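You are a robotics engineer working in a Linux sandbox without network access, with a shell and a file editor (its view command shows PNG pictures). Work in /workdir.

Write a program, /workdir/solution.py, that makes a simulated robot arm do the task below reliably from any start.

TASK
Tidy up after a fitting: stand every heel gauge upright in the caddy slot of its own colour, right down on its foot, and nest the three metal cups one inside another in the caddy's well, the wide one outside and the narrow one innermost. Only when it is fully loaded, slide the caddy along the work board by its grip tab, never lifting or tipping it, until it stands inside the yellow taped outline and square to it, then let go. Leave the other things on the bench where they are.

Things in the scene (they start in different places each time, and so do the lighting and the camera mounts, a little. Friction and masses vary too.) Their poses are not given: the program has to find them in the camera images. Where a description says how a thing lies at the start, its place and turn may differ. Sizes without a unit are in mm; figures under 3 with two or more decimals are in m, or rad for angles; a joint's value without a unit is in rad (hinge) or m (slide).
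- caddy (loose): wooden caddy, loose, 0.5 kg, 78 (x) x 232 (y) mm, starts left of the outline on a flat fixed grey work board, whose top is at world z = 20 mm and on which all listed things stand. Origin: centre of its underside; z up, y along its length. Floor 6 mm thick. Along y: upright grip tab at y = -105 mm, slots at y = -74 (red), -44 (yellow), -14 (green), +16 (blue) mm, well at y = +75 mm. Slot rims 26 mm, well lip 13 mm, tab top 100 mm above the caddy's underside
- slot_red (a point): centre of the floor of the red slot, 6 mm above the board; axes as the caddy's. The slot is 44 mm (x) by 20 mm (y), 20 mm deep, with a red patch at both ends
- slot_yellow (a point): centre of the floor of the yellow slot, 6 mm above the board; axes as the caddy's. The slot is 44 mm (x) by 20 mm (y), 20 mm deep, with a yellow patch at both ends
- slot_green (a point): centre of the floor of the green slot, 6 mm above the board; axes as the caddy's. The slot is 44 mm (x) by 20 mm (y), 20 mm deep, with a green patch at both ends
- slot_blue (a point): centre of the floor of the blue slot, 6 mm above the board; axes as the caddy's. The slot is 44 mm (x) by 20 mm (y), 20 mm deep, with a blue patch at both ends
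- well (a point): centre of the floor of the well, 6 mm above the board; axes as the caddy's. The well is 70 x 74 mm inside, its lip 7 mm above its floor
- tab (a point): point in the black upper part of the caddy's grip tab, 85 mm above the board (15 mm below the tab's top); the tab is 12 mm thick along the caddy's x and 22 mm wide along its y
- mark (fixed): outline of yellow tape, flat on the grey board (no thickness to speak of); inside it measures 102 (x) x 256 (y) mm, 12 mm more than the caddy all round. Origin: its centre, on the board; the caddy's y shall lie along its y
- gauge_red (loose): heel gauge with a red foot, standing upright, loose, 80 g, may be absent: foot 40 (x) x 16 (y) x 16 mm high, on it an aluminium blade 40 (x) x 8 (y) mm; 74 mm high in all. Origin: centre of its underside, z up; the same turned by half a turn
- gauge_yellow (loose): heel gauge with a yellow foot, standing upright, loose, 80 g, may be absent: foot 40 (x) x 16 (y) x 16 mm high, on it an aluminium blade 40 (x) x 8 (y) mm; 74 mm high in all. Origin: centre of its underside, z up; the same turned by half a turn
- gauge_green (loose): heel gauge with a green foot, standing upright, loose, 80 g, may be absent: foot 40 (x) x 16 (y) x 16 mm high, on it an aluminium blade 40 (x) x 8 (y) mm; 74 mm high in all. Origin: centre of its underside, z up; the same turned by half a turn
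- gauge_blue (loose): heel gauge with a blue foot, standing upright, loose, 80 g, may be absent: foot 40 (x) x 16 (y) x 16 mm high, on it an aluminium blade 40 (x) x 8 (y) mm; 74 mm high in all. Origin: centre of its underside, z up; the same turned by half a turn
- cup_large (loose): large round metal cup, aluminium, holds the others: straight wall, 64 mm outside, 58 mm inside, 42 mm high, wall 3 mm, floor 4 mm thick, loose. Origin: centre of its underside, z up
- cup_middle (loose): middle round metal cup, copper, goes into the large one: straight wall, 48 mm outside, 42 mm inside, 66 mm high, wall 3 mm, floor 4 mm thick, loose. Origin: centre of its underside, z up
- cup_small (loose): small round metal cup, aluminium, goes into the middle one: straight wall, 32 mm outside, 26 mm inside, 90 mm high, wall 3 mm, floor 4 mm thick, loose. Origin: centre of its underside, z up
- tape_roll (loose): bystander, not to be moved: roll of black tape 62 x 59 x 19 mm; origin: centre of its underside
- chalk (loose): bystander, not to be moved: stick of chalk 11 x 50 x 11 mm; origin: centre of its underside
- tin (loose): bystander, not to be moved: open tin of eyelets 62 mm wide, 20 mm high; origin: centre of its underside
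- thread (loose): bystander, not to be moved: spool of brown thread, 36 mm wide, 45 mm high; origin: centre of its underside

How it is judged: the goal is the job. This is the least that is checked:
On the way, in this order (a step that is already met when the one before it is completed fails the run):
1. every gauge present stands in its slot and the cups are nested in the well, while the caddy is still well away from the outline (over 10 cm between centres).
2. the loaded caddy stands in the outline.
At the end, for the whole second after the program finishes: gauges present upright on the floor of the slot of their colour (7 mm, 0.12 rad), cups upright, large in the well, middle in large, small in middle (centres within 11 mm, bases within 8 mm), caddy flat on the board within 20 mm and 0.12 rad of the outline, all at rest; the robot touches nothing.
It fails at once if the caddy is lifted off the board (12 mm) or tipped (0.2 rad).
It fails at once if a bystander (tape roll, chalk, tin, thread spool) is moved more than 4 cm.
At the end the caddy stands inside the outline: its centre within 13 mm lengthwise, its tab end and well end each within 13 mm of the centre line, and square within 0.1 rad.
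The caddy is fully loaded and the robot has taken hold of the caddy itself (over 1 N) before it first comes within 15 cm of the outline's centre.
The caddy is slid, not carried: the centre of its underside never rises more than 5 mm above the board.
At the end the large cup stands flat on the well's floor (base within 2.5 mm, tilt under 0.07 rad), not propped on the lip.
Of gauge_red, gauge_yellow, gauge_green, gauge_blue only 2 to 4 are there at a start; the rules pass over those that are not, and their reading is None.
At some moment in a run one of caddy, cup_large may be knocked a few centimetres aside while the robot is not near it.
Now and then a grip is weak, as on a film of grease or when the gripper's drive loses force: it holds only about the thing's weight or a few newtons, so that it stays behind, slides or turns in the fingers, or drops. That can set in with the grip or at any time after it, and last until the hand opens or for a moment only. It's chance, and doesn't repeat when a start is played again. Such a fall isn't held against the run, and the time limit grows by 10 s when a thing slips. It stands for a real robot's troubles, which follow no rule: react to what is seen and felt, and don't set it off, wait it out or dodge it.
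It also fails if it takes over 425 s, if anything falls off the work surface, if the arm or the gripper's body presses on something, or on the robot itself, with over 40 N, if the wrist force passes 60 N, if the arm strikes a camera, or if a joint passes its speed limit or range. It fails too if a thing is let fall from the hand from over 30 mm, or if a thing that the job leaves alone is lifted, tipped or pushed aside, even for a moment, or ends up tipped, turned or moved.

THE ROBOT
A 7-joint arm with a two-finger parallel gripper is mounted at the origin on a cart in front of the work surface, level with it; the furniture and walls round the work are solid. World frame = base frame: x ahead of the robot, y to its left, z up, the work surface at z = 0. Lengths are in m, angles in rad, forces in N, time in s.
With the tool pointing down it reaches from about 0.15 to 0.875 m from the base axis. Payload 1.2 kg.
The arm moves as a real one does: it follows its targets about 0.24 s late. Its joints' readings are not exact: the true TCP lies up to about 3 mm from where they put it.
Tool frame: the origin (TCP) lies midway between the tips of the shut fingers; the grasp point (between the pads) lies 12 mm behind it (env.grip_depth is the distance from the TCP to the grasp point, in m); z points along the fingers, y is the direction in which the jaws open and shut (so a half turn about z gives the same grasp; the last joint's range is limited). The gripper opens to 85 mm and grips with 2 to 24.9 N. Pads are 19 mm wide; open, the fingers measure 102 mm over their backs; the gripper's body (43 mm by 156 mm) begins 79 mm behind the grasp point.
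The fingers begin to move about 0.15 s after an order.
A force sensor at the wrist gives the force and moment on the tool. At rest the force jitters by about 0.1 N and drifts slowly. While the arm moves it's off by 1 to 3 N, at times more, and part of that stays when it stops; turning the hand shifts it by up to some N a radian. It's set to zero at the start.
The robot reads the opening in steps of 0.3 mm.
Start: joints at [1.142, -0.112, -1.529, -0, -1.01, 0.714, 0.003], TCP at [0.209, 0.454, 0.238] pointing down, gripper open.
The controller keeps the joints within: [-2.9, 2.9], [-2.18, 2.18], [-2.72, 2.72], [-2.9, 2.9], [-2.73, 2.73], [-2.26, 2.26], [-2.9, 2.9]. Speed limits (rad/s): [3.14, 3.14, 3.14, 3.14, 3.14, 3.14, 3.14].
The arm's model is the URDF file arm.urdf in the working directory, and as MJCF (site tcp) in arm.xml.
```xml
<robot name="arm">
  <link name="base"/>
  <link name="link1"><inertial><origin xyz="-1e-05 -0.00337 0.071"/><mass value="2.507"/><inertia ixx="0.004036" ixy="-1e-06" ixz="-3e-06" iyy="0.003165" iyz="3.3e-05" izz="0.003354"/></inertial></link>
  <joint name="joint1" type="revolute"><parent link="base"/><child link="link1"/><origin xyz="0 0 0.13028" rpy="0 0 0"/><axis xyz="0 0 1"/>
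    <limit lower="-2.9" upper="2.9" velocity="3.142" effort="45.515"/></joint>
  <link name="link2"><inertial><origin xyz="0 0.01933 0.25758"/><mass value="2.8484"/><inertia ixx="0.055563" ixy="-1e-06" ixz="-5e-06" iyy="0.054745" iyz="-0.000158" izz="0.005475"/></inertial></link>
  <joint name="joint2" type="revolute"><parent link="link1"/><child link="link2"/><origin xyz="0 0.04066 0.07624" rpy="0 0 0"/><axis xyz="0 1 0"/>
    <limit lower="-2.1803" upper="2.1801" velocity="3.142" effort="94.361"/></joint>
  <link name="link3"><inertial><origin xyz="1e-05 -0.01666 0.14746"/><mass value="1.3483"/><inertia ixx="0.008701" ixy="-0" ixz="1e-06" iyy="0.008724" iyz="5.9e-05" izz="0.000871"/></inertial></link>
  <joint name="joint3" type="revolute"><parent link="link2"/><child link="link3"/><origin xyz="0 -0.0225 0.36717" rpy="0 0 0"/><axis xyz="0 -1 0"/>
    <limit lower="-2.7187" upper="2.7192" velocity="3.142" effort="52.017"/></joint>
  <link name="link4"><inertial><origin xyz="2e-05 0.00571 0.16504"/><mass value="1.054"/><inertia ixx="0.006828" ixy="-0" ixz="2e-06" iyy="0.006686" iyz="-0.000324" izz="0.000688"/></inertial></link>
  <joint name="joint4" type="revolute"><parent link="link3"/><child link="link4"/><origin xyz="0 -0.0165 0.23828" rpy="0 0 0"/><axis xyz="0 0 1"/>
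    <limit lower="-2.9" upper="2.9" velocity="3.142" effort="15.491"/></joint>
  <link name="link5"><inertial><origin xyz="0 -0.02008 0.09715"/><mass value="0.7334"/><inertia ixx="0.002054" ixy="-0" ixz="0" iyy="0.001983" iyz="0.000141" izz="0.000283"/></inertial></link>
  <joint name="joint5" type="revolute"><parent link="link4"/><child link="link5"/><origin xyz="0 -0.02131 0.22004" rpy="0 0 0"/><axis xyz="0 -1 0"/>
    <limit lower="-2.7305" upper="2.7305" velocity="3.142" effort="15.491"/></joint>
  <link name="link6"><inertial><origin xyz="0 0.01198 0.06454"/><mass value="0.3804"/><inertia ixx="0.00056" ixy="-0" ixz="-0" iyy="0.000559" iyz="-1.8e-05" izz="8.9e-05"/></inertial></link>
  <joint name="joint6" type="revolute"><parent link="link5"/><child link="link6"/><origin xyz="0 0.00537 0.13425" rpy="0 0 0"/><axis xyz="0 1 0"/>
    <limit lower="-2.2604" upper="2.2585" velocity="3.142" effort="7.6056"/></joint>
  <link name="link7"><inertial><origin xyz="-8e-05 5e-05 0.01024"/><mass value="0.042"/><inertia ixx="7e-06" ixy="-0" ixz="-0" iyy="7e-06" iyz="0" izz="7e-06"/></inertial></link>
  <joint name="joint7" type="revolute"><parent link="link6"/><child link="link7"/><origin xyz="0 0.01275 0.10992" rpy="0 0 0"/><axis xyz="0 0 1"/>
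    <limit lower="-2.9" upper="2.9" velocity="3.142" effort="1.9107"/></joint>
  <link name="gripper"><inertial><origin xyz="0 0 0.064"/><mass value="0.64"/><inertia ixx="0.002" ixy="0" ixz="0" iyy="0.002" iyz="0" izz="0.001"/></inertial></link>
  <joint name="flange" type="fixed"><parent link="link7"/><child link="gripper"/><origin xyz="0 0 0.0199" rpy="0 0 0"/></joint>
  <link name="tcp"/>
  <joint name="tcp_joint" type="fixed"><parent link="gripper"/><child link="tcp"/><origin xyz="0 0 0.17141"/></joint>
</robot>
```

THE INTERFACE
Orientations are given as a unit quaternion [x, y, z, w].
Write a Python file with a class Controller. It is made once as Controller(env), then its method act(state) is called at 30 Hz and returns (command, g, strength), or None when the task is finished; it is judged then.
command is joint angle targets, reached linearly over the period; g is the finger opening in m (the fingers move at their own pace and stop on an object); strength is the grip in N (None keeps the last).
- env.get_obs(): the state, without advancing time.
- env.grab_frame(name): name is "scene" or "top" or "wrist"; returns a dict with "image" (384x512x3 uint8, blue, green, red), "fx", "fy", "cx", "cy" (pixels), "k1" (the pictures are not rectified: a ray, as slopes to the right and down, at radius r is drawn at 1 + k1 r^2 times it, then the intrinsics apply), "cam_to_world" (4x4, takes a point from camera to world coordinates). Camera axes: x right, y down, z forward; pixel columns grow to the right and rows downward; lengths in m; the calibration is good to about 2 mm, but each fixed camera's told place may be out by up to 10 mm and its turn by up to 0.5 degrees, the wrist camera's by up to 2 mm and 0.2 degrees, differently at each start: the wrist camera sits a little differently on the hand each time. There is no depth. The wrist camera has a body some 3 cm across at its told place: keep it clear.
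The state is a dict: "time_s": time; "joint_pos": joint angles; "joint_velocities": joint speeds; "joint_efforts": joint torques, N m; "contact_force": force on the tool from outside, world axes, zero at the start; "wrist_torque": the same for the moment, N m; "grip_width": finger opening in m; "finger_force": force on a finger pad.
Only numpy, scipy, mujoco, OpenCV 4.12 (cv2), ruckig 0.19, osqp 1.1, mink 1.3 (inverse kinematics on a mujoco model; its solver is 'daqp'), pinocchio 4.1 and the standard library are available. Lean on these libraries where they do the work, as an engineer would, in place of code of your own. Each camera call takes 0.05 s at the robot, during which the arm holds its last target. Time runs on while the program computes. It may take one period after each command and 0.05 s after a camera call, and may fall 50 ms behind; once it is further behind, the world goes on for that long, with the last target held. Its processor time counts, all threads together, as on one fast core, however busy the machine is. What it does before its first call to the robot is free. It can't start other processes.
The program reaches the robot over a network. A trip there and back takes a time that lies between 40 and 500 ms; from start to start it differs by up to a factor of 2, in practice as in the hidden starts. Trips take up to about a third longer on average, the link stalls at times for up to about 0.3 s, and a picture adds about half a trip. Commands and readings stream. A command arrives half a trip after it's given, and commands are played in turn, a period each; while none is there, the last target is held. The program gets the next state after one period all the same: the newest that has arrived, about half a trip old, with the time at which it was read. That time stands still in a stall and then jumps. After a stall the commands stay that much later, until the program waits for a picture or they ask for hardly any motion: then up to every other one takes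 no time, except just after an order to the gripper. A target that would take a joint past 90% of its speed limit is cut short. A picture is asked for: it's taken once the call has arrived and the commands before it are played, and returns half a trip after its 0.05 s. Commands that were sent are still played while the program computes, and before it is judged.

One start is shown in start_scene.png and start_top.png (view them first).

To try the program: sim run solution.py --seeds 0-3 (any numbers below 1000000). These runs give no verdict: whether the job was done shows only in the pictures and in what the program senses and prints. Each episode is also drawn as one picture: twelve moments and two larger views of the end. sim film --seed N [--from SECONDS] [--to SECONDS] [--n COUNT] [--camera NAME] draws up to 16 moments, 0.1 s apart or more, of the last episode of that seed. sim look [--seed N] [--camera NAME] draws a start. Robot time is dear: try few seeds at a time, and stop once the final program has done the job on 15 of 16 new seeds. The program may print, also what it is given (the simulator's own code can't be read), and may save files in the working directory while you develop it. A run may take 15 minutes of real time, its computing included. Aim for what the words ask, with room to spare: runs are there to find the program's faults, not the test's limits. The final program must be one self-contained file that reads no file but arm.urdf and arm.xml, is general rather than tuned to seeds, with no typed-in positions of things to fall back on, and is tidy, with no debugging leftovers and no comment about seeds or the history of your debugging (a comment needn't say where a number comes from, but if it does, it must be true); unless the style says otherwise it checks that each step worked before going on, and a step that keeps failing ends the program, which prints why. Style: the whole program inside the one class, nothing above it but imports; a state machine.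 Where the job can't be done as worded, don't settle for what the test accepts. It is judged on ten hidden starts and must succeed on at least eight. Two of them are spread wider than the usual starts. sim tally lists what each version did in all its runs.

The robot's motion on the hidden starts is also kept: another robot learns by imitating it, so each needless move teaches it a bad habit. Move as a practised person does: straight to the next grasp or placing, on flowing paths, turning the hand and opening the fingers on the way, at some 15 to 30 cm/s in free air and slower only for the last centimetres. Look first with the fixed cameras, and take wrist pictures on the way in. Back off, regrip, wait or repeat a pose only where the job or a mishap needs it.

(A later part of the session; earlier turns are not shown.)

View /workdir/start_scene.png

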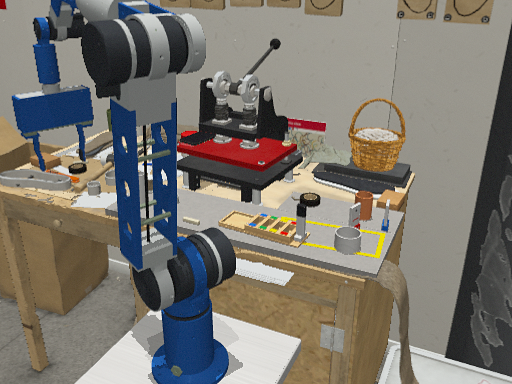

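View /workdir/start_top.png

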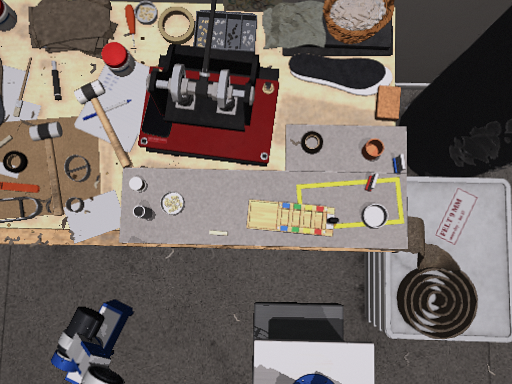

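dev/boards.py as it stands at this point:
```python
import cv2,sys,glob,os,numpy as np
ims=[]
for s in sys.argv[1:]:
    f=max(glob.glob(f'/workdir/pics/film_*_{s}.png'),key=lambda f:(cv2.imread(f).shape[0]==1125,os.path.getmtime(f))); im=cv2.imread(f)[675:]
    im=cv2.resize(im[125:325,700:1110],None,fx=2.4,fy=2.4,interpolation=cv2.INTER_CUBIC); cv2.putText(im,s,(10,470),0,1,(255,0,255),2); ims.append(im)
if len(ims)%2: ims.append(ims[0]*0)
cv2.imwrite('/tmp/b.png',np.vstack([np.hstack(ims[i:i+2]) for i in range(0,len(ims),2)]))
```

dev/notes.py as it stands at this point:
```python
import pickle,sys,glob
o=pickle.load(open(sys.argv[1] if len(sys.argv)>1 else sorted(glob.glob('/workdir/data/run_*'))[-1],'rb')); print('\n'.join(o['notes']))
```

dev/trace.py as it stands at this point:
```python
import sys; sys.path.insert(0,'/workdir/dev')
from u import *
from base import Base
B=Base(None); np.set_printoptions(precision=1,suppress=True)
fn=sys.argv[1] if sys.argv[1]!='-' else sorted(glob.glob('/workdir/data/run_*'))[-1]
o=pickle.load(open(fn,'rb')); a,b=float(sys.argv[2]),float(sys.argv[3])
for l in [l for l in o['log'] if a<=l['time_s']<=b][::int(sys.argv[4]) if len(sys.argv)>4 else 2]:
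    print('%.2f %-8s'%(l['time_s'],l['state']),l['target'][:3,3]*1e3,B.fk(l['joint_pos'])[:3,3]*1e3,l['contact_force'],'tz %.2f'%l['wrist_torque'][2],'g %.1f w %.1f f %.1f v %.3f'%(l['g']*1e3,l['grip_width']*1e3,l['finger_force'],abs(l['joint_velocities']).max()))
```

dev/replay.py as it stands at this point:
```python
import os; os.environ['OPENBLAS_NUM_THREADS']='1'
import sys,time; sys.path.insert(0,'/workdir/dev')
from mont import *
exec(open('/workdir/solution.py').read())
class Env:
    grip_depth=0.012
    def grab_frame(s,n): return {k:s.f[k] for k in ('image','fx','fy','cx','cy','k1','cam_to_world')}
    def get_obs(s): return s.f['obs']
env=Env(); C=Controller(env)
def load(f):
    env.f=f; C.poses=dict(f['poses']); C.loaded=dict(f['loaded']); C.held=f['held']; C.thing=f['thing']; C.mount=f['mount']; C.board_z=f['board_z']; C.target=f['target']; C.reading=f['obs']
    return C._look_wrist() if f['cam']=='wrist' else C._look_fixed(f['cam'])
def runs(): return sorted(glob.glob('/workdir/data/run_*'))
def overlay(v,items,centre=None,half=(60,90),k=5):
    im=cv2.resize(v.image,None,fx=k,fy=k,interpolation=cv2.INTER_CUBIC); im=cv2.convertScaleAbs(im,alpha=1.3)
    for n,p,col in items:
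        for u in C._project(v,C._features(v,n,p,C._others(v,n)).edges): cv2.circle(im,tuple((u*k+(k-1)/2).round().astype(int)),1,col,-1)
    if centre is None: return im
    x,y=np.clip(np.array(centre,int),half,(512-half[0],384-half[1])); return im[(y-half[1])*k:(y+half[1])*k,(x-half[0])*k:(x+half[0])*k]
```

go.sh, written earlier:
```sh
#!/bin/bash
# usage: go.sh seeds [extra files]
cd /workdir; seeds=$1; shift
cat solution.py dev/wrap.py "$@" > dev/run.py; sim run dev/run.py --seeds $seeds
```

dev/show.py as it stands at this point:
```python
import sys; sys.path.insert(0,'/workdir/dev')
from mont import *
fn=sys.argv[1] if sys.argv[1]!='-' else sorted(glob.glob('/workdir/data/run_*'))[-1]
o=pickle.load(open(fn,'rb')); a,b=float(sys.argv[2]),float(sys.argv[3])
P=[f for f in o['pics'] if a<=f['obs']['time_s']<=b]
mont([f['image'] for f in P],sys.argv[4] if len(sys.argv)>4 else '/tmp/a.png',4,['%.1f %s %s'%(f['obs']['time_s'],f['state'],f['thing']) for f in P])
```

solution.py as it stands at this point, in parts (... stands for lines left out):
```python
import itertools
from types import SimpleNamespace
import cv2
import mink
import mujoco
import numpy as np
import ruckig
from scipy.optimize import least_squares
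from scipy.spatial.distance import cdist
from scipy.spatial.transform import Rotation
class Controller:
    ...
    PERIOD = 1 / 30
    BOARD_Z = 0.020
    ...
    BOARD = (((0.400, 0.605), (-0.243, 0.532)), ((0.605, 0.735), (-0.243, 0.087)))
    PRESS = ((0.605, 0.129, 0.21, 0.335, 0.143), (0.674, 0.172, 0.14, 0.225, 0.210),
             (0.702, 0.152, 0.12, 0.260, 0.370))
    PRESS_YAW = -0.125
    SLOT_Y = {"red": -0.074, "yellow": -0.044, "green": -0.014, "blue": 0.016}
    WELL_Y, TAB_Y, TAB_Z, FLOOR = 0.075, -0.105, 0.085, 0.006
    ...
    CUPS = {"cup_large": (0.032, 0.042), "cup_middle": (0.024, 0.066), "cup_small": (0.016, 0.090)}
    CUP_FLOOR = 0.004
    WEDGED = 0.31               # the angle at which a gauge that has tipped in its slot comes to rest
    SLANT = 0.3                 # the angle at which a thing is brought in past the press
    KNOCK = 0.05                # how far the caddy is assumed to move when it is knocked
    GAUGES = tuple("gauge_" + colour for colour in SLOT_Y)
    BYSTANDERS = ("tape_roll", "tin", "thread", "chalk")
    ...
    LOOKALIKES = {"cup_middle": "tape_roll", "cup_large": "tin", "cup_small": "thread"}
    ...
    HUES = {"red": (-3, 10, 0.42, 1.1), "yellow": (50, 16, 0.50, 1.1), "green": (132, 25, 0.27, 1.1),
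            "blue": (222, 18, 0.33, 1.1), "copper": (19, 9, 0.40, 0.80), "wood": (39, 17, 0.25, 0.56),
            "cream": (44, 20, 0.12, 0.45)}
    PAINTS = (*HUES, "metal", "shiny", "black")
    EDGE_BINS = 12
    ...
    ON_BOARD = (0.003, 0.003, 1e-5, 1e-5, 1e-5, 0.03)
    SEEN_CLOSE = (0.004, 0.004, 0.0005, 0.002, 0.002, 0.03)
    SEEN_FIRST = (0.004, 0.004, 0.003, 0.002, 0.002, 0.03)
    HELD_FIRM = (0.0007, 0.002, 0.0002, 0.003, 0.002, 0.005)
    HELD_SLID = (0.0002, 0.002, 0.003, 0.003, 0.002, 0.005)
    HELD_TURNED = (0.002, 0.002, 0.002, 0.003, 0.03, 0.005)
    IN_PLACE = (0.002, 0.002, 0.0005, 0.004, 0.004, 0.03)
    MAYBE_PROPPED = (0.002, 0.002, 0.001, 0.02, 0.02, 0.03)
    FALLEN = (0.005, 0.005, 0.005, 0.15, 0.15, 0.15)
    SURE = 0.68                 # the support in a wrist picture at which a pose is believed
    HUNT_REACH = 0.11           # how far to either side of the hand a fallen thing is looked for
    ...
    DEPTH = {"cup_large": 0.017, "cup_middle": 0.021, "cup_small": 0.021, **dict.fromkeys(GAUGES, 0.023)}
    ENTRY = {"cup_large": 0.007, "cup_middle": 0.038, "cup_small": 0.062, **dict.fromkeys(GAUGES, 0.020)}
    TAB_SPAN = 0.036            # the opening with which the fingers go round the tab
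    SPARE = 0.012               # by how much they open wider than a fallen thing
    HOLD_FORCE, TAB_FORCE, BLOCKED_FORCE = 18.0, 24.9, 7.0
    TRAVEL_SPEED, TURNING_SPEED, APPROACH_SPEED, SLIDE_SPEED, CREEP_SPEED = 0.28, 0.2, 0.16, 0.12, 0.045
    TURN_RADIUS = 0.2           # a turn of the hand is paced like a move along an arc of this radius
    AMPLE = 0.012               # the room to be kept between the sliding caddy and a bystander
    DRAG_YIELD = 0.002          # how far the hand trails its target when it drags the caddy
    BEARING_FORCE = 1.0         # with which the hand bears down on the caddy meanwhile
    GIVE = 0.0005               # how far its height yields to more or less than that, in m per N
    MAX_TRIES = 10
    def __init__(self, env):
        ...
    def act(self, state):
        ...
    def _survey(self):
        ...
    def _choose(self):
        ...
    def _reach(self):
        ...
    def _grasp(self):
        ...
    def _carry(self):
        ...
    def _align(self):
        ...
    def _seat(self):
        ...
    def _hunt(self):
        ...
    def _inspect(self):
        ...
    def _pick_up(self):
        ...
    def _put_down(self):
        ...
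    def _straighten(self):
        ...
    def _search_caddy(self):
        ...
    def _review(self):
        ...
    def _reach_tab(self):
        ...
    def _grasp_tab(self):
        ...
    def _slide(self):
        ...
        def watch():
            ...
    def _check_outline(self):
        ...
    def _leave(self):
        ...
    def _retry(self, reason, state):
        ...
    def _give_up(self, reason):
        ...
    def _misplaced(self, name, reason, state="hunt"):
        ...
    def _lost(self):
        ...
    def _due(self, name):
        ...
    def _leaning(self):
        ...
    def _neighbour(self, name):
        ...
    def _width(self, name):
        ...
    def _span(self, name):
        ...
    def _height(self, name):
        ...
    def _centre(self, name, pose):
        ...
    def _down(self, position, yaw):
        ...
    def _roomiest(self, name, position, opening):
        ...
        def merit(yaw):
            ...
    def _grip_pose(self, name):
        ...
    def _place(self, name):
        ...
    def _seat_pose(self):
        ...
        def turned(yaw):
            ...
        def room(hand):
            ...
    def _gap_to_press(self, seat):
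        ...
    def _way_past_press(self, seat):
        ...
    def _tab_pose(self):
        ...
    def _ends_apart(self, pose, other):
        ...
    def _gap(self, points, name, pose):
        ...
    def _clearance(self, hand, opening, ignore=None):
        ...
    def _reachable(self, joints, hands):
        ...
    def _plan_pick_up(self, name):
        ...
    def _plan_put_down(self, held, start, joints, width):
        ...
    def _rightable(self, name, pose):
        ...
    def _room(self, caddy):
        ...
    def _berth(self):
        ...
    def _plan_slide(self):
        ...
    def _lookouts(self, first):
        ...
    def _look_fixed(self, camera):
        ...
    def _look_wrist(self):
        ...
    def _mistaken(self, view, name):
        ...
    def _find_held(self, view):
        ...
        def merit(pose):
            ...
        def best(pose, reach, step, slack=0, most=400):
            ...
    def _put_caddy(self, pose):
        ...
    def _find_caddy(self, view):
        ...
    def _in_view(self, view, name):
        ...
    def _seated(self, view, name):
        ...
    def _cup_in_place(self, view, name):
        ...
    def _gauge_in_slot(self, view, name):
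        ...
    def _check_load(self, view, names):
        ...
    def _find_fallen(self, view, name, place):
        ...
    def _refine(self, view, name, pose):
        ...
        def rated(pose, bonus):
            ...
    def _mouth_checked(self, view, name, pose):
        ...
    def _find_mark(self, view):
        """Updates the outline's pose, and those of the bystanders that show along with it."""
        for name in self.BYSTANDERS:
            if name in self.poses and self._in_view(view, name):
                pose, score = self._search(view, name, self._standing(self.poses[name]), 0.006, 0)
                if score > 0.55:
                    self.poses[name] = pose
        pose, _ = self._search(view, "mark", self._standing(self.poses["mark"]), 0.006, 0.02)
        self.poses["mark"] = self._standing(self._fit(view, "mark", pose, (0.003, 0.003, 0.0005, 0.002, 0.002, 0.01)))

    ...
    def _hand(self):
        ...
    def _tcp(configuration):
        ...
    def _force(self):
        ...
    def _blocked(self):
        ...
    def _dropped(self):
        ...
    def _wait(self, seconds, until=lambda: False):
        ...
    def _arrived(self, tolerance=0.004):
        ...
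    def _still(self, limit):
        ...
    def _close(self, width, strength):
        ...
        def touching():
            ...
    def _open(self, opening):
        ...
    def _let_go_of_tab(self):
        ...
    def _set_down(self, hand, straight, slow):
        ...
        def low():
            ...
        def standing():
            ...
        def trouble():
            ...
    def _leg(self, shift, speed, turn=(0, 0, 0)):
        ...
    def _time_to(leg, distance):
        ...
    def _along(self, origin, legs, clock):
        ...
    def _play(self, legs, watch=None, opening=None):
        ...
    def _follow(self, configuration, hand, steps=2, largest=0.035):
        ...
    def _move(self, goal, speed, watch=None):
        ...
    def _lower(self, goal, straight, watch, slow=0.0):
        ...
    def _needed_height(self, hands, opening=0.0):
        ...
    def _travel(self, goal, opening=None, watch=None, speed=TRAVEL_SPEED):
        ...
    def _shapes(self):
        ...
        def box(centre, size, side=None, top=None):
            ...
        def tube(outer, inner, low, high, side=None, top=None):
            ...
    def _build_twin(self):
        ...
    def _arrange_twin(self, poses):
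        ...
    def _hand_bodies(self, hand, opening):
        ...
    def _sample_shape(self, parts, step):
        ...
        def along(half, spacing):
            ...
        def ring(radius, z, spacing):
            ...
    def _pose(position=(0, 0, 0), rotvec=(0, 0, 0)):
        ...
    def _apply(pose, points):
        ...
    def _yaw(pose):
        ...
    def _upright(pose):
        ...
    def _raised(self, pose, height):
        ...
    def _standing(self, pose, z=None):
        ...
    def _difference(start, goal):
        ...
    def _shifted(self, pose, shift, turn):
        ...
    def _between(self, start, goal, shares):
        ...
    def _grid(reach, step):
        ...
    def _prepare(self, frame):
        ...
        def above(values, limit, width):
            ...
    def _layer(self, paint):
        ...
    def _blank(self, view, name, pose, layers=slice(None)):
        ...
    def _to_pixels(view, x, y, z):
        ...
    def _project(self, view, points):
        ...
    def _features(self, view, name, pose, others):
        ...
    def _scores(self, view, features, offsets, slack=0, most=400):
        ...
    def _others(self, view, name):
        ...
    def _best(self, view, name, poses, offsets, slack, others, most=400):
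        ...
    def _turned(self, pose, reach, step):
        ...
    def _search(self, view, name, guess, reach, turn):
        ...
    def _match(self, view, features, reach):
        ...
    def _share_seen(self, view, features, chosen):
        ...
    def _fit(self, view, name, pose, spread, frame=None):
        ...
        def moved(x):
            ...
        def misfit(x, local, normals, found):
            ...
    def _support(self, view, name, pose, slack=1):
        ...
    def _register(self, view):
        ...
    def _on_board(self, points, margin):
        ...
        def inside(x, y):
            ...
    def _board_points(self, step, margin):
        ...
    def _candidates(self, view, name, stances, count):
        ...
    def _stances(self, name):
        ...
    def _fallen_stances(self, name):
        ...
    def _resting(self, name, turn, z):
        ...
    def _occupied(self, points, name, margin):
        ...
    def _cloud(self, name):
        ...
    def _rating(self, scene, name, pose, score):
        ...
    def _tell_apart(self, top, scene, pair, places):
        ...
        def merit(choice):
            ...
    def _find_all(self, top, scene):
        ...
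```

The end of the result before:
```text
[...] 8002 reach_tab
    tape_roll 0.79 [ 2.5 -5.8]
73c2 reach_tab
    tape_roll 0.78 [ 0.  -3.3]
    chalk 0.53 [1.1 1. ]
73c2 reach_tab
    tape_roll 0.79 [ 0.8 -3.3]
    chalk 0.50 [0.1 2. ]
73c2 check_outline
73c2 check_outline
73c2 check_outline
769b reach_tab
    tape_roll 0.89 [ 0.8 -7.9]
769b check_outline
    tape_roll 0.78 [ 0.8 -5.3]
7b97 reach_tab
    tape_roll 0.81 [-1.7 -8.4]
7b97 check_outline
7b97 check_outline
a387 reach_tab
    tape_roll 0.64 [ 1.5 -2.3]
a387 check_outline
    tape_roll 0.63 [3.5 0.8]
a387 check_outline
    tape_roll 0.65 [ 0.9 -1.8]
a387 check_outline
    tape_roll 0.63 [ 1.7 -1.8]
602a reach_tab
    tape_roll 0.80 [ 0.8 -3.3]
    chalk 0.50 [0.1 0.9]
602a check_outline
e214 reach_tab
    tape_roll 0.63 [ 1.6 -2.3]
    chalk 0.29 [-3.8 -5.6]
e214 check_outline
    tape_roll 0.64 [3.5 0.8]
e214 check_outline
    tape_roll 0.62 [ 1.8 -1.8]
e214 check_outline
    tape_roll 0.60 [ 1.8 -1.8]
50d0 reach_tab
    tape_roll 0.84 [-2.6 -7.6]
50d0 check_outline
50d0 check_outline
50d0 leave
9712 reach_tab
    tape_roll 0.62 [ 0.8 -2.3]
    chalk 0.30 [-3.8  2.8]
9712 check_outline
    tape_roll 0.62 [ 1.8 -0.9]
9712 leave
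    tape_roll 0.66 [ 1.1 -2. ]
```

```bash
cd /workdir && sed -i 's/pose, score = self._search(view, name, self._standing(self.poses\[name\]), 0.006, 0)/pose, score = self._search(view, name, self._standing(self.poses[name]), 0.01, 0)/' solution.py && dev/go.sh 106,407,447; python dev/boards.py 106 407 447; sim tally | tail -2;  for f in $(ls -t data/run_* | head -3); do echo $f; T=$(python dev/notes.py $f | grep " slide " | head -1 | awk '{print $1}'); python dev/trace.py $f $T 200 10 | grep -v leave; done
```

View /tmp/b.png

```text
seed 106: ran (146.82 s, 6.45 s of it while the program computed)
  peaks (forces smoothed over 0.04 s; joint_speed as a share of its limit): {'wrist_N': 16.16, 'joint_speed': 0.24}
  printed:
    28.9 s: cup_small slipped out of the fingers
    53.4 s: gauge_green has turned in the fingers
    62.2 s: gauge_green has turned in the fingers
    71.3 s: gauge_green has turned in the fingers
    80.6 s: gauge_green has turned in the fingers
    89.8 s: gauge_green has turned in the fingers
    99.0 s: gauge_green has turned in the fingers
    108.3 s: gauge_green has turned in the fingers
    117.2 s: gauge_green has turned in the fingers
    126.3 s: gauge_green has turned in the fingers
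    135.7 s: gauge_green has turned in the fingers
    145.0 s: stopped: gauge_green has turned in the fingers
    data/run_1799232915_ea37.pkl
seed 407: ran (78.78 s, 3.48 s of it while the program computed)
  peaks (forces smoothed over 0.04 s; joint_speed as a share of its limit): {'wrist_N': 10.16, 'joint_speed': 0.39}
  printed:
    77.1 s: the caddy stands in the outline, within 4 mm, with cup_large, cup_middle, cup_small, gauge_red, gauge_yellow, gauge_green
    data/run_1799232915_ac9c.pkl
seed 447: ran (70.65 s, 3.26 s of it while the program computed)
  peaks (forces smoothed over 0.04 s; joint_speed as a share of its limit): {'wrist_N': 8.46, 'joint_speed': 0.39}
  printed:
    21.9 s: cup_middle or the caddy has shifted
    66.3 s: the caddy stands 17 mm off
    67.5 s: the caddy stands 4 mm off
    69.0 s: stopped: the caddy cannot reach the outline without pushing a bystander
    data/run_1799232915_6500.pkl
seed 106 drawn, picture: /workdir/pics/film_50_106.png
seed 407 drawn, picture: /workdir/pics/film_50_407.png
seed 447 drawn, picture: /workdir/pics/film_50_447.png
3 run
version 20, dev/run.py: 3 runs, on seeds 106,407,447; peak wrist force 16 N, highest fall 0 mm, largest shift of a thing to be left alone 7 mm
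The program as it stands hasn't run.
data/run_1799232915_ea37.pkl
data/run_1799232915_ac9c.pkl
70.23 slide    [487.5  64.2  92.1] [487.3  64.1  92.5] [-1.3  2.8  1.2] tz -0.03 g 0.0 w 12.0 f 24.9 v 0.014
70.57 slide    [480.4  64.2  92.1] [487.3  64.1  92.5] [-1.   2.7  1.7] tz -0.03 g 0.0 w 12.0 f 24.9 v 0.007
70.90 slide    [472.2  64.2  92.5] [487.3  64.1  92.5] [-1.6  2.5  6.5] tz -0.03 g 0.0 w 12.0 f 24.9 v 0.024
71.22 slide    [464.   64.2  92.9] [485.3  63.5  92.7] [1.3 3.4 4.9] tz -0.02 g 0.0 w 12.0 f 25.0 v 0.067
71.56 slide    [457.8  45.8  93.1] [474.4  63.5  92.6] [1.6 3.  3.6] tz -0.22 g 0.0 w 12.0 f 25.0 v 0.075
71.90 slide    [457.8   5.9  92.9] [463.6  64.2  92.5] [1.9 2.9 2.2] tz -0.23 g 0.0 w 12.0 f 24.9 v 0.071
72.24 slide    [457.8 -34.1  92.8] [454.8  44.6  92.5] [-1.8  6.   2.9] tz 0.04 g 0.0 w 12.0 f 25.0 v 0.251
72.56 slide    [457.8 -74.1  92.7] [456.6   4.4  92.5] [-0.2  5.9  2.3] tz -0.04 g 0.0 w 12.0 f 24.9 v 0.267
72.91 slide    [ 457.8 -114.1   92.6] [455.8 -37.7  92.5] [-0.   5.4  3.6] tz -0.06 g 0.0 w 12.0 f 24.9 v 0.269
73.23 slide    [ 457.8 -154.1   92.9] [456.9 -76.4  92.5] [0.2 5.4 3.8] tz -0.05 g 0.0 w 12.0 f 24.9 v 0.260
73.57 slide    [ 457.8 -194.1   93.1] [ 457.6 -116.6   92.5] [-0.7  6.8  4.2] tz -0.06 g 0.0 w 12.0 f 24.9 v 0.247
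73.91 slide    [ 467.8 -211.9   93.1] [ 457.5 -157.6   92.5] [0.8 6.3 2. ] tz -0.06 g 0.0 w 12.0 f 24.9 v 0.236
74.24 slide    [ 477.8 -211.9   93. ] [ 457.7 -196.7   92.5] [-0.3  4.6  1.4] tz -0.04 g 0.0 w 12.0 f 24.9 v 0.190
data/run_1799232915_6500.pkl
61.74 slide    [464.2 112.4  91.4] [463.  110.9  91.6] [-2.4 -4.2  2.5] tz 0.06 g 0.0 w 12.0 f 24.9 v 0.038
62.08 slide    [465.4  88.1  91.5] [463.2 111.   91.6] [-3.3 -3.7  3.2] tz 0.23 g 0.0 w 12.0 f 24.9 v 0.015
62.41 slide    [466.7  48.1  91.9] [463.1 111.   91.6] [-4.9 -3.4  7.9] tz 0.16 g 0.0 w 12.0 f 24.9 v 0.095
62.74 slide    [468.    8.1  92.2] [468.4  86.7  91.5] [1.3 1.8 3.8] tz -0.16 g 0.0 w 12.0 f 25.0 v 0.330
63.08 slide    [469.3 -31.9  92.3] [468.1  42.2  91.6] [-0.4  2.1  3.5] tz -0.08 g 0.0 w 12.0 f 24.9 v 0.305
63.42 slide    [470.6 -71.9  92.3] [468.7   1.   91.6] [-0.1  0.4  2.5] tz -0.07 g 0.0 w 12.0 f 24.9 v 0.302
63.74 slide    [ 471.9 -111.9   92.3] [468.1 -32.4  91.5] [-1.6  2.6  4.6] tz -0.08 g 0.0 w 12.0 f 24.9 v 0.228
64.07 slide    [ 473.2 -151.9   92.6] [469.  -67.2  91.6] [-1.1  0.7  6.2] tz -0.06 g 0.0 w 12.0 f 24.9 v 0.295
64.42 slide    [ 474.5 -191.7   92.8] [ 470.  -108.9   91.6] [-1.1  1.7  6.7] tz -0.08 g 0.0 w 12.0 f 24.9 v 0.293
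64.74 slide    [ 487.1 -203.9   92.9] [ 470.8 -147.7   91.6] [-0.8  0.5  6. ] tz -0.07 g 0.0 w 12.0 f 24.9 v 0.282
65.06 slide    [ 502.1 -203.9   92.9] [ 471.9 -184.9   91.6] [-1.8  0.5  4.4] tz -0.05 g 0.0 w 12.0 f 24.9 v 0.234
65.41 slide    [ 514.8 -203.9   93.1] [ 480.2 -201.8   91.6] [-4.7 -0.   6.8] tz 0.28 g 0.0 w 12.0 f 24.9 v 0.109
66.37 slide    [ 515.1 -203.7   93.3] [ 505.8 -208.5   91.6] [-5.4 -1.1  6.6] tz 0.29 g 0.0 w 12.0 f 25.0 v 0.004
66.69 slide    [ 522.9 -199.3   93.9] [ 505.8 -208.5   91.6] [-5.5 -1.2  6.7] tz 0.29 g 0.0 w 12.0 f 25.0 v 0.003
67.67 slide    [ 522.9 -199.3   93.9] [ 522.  -198.6   92.2] [-1.6 -3.4 -4.1] tz 0.21 g 36.0 w 12.0 f 25.0 v 0.006
67.99 slide    [ 521.7 -199.1   91.8] [ 522.3 -198.3   92.7] [-1.8 -2.5 -4.9] tz 0.26 g 36.0 w 12.0 f 25.0 v 0.004
68.33 slide    [ 521.7 -199.1   97.9] [ 528.6 -197.3   95.3] [-1.2 -2.3 -0.1] tz -0.03 g 36.0 w 33.5 f 0.0 v 0.120
68.67 slide    [ 521.7 -199.1  146.3] [ 524.3 -198.7   94.2] [-0.6 -1.6  0.5] tz -0.02 g 36.0 w 36.0 f 0.0 v 0.022
69.01 failed   [ 521.7 -199.1  161.8] [ 517.6 -200.3  105.5] [-1.1 -3.  -0. ] tz -0.03 g 36.0 w 36.0 f 0.0 v 0.166
```

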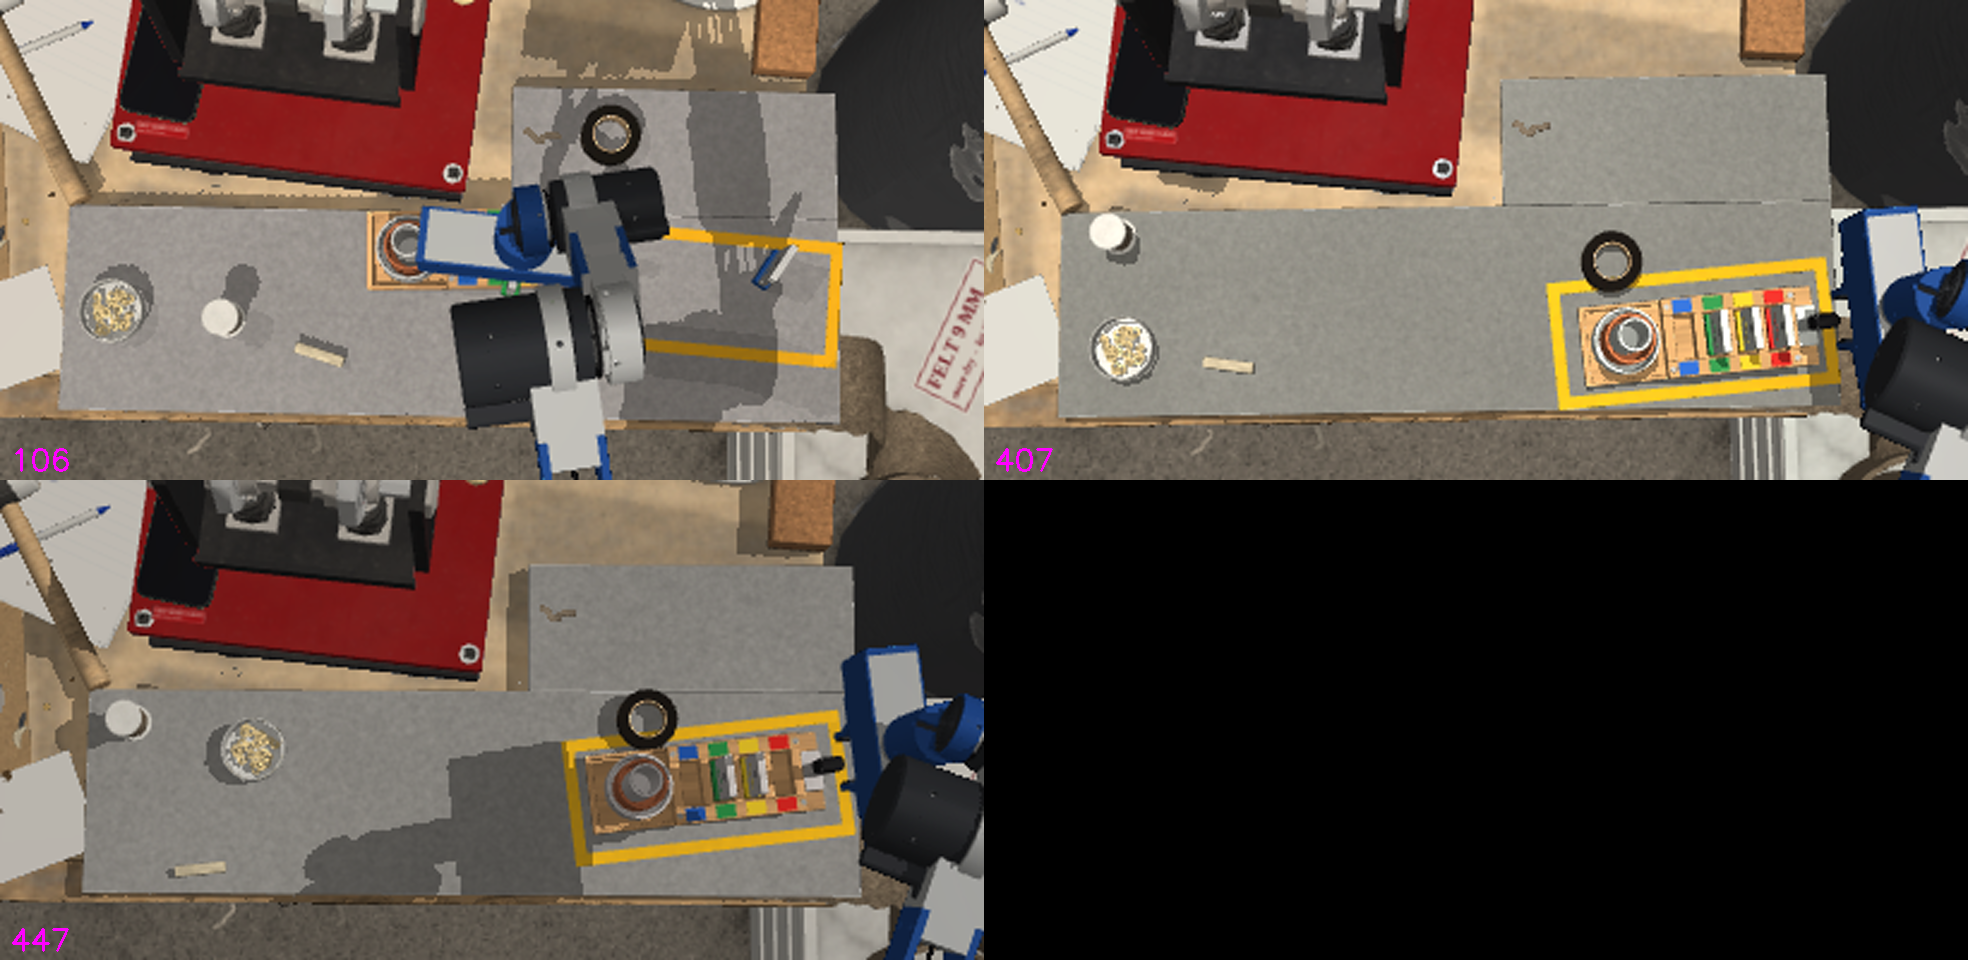

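```bash
cd /workdir && python dev/notes.py data/run_1799232915_ea37.pkl | sed -n '/reach gauge_yellow/,/ 72\./p' | head -90; python - <<'E'
import sys; sys.path.insert(0,'dev')
from replay import *
o=pickle.load(open('data/run_1799232915_ea37.pkl','rb'))
P=[p for p in o['pics'] if p['state']=='align' and p['thing'] in C.GAUGES][:3]; tiles=[]
for p in P:
    v=load(p); n=p['thing']; g=v.hand@C.held; ok=C._find_held(v)
    c=C._project(v,C._centre(n,g))
    tiles+=[overlay(v,[],c,(35,80),5),overlay(v,[(n,g,(0,0,255)),(n,v.blockers[n],(0,255,0))],c,(35,80),5)]
cv2.imwrite('/tmp/a.png',np.hstack(tiles))
E
```

View /tmp/a.png

```text
 37.98 reach gauge_yellow cpu 0.01
 40.08    sup gauge_yellow 0.90 [616.2  28.2  20.2] yaw -0.132 up 1.000
 40.08 grasp gauge_yellow cpu 0.07
 41.63 carry gauge_yellow cpu 0.00
 43.85    sup gauge_yellow 0.68 [528.9  56.8 149.4] yaw -0.093 up 1.000
 43.85    sup gauge_yellow 0.67 [528.9  56.8 149.5] yaw -0.093 up 1.000
 43.85    sup gauge_yellow 0.68 [528.9  56.8 149.4] yaw -0.093 up 1.000
 43.85    held [ 0.  0. 51.] -> [ 0.4  0.4 51. ] pitch 0.000
 43.85    sup caddy 0.91 [530.7  99.3  19.2] yaw -0.096 up 1.000
 43.85    sup cup_large 0.95 [539.4 173.9  25.2] yaw -0.096 up 1.000
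 43.85    sup cup_small 0.97 [542.2 174.5  31.2] yaw -0.096 up 1.000
 43.85 seat gauge_yellow cpu 0.16
 46.38 reach gauge_green cpu 0.01
 49.23    sup gauge_green 0.86 [562.4 397.2  19.4] yaw 0.458 up 1.000
 49.23 grasp gauge_green cpu 0.07
 50.79 carry gauge_green cpu 0.01
 53.38    sup gauge_green 0.47 [530.6  88.1 153.3] yaw -0.093 up 1.000
 53.38    sup gauge_green 0.48 [530.7  88.  154.1] yaw -0.093 up 1.000
 53.38    sup gauge_green 0.47 [530.6  88.1 153.3] yaw -0.093 up 1.000
 53.38    held [ 0.  0. 51.] -> [ 0.  0. 51.] pitch 0.000
 53.38 put_down gauge_green cpu 0.24
 56.88 reach gauge_green cpu 0.00
 58.12    sup gauge_green 0.85 [508.5 -95.9  20. ] yaw -0.004 up 1.000
 58.12 grasp gauge_green cpu 0.07
 59.76 carry gauge_green cpu 0.01
 62.19    sup gauge_green 0.46 [528.2  84.4 152. ] yaw -0.091 up 1.000
 62.19    sup gauge_green 0.46 [528.2  84.4 152.1] yaw -0.091 up 1.000
 62.19    sup gauge_green 0.46 [528.2  84.4 152. ] yaw -0.091 up 1.000
 62.19    held [ 0.  0. 51.] -> [ 0.  0. 51.] pitch 0.000
 62.19 put_down gauge_green cpu 0.24
 65.93 reach gauge_green cpu 0.00
 67.17    sup gauge_green 0.84 [507.1 -95.4  19.8] yaw -0.006 up 1.000
 67.17 grasp gauge_green cpu 0.08
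 68.83 carry gauge_green cpu 0.01
 71.30    sup gauge_green 0.45 [528.3  84.5 152.1] yaw -0.090 up 1.000
 71.30    sup gauge_green 0.45 [528.4  84.5 152.3] yaw -0.090 up 1.000
 71.30    sup gauge_green 0.45 [528.3  84.5 152.1] yaw -0.090 up 1.000
 71.30    held [ 0.  0. 51.] -> [ 0.  0. 51.] pitch 0.000
 71.30 put_down gauge_green cpu 0.25
 75.19 reach gauge_green cpu 0.00
 76.42    sup gauge_green 0.84 [507.2 -95.4  19.5] yaw -0.007 up 1.000
 76.42 grasp gauge_green cpu 0.08
 78.12 carry gauge_green cpu 0.01
 80.58    sup gauge_green 0.45 [528.3  84.4 152.2] yaw -0.091 up 1.000
 80.58    sup gauge_green 0.44 [528.4  84.3 152.7] yaw -0.091 up 1.000
 80.58    sup gauge_green 0.45 [528.3  84.4 152.2] yaw -0.091 up 1.000
 80.58    held [ 0.  0. 51.] -> [ 0.  0. 51.] pitch 0.000
 80.58 put_down gauge_green cpu 0.26
 84.33 reach gauge_green cpu 0.00
 85.58    sup gauge_green 0.83 [507.3 -95.4  19.6] yaw -0.006 up 1.000
 85.58 grasp gauge_green cpu 0.08
 87.27 carry gauge_green cpu 0.01
 89.82    sup gauge_green 0.45 [528.7  85.3 151.8] yaw -0.093 up 1.000
 89.82    sup gauge_green 0.46 [528.7  85.2 152.1] yaw -0.093 up 1.000
 89.82    sup gauge_green 0.45 [528.7  85.3 151.8] yaw -0.093 up 1.000
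 89.82    held [ 0.  0. 51.] -> [ 0.  0. 51.] pitch 0.000
 89.82 put_down gauge_green cpu 0.27
 93.62 reach gauge_green cpu 0.00
 94.84    sup gauge_green 0.84 [507.2 -95.4  19.6] yaw -0.005 up 1.000
 94.84 grasp gauge_green cpu 0.09
 96.53 carry gauge_green cpu 0.01
 99.03    sup gauge_green 0.46 [528.5  84.9 152.1] yaw -0.089 up 1.000
 99.03    sup gauge_green 0.46 [528.6  84.8 152.3] yaw -0.089 up 1.000
 99.03    sup gauge_green 0.46 [528.5  84.9 152.1] yaw -0.089 up 1.000
 99.03    held [ 0.  0. 51.] -> [ 0.  0. 51.] pitch 0.000
 99.03 put_down gauge_green cpu 0.25
102.81 reach gauge_green cpu 0.00
104.05    sup gauge_green 0.85 [507.4 -95.3  19.5] yaw -0.005 up 1.000
104.05 grasp gauge_green cpu 0.08
105.72 carry gauge_green cpu 0.00
108.28    sup gauge_green 0.45 [528.2  84.7 152.3] yaw -0.090 up 1.000
108.28    sup gauge_green 0.44 [528.4  84.6 152.7] yaw -0.090 up 1.000
108.28    sup gauge_green 0.45 [528.2  84.7 152.3] yaw -0.090 up 1.000
108.28    held [ 0.  0. 51.] -> [ 0.  0. 51.] pitch 0.000
108.28 put_down gauge_green cpu 0.25
111.84 reach gauge_green cpu 0.00
113.09    sup gauge_green 0.84 [507.2 -95.3  19.4] yaw -0.006 up 1.000
113.09 grasp gauge_green cpu 0.09
114.77 carry gauge_green cpu 0.00
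117.21    sup gauge_green 0.46 [528.2  84.5 152.3] yaw -0.089 up 1.000
117.21    sup gauge_green 0.47 [528.4  84.5 152.6] yaw -0.090 up 1.000
117.21    sup gauge_green 0.46 [528.2  84.5 152.3] yaw -0.089 up 1.000
117.21    held [-0.  0. 51.] -> [-0.  0. 51.] pitch 0.000
117.21 put_down gauge_green cpu 0.26
120.98 reach gauge_green cpu 0.00
122.21    sup gauge_green 0.84 [507.6 -95.3  19.4] yaw -0.007 up 1.000
122.21 grasp gauge_green cpu 0.08
123.87 carry gauge_green cpu 0.01
126.33    sup gauge_green 0.45 [528.1  84.7 152.3] yaw -0.089 up 1.000
126.33    sup gauge_green 0.46 [528.3  84.6 153.1] yaw -0.089 up 1.000
```

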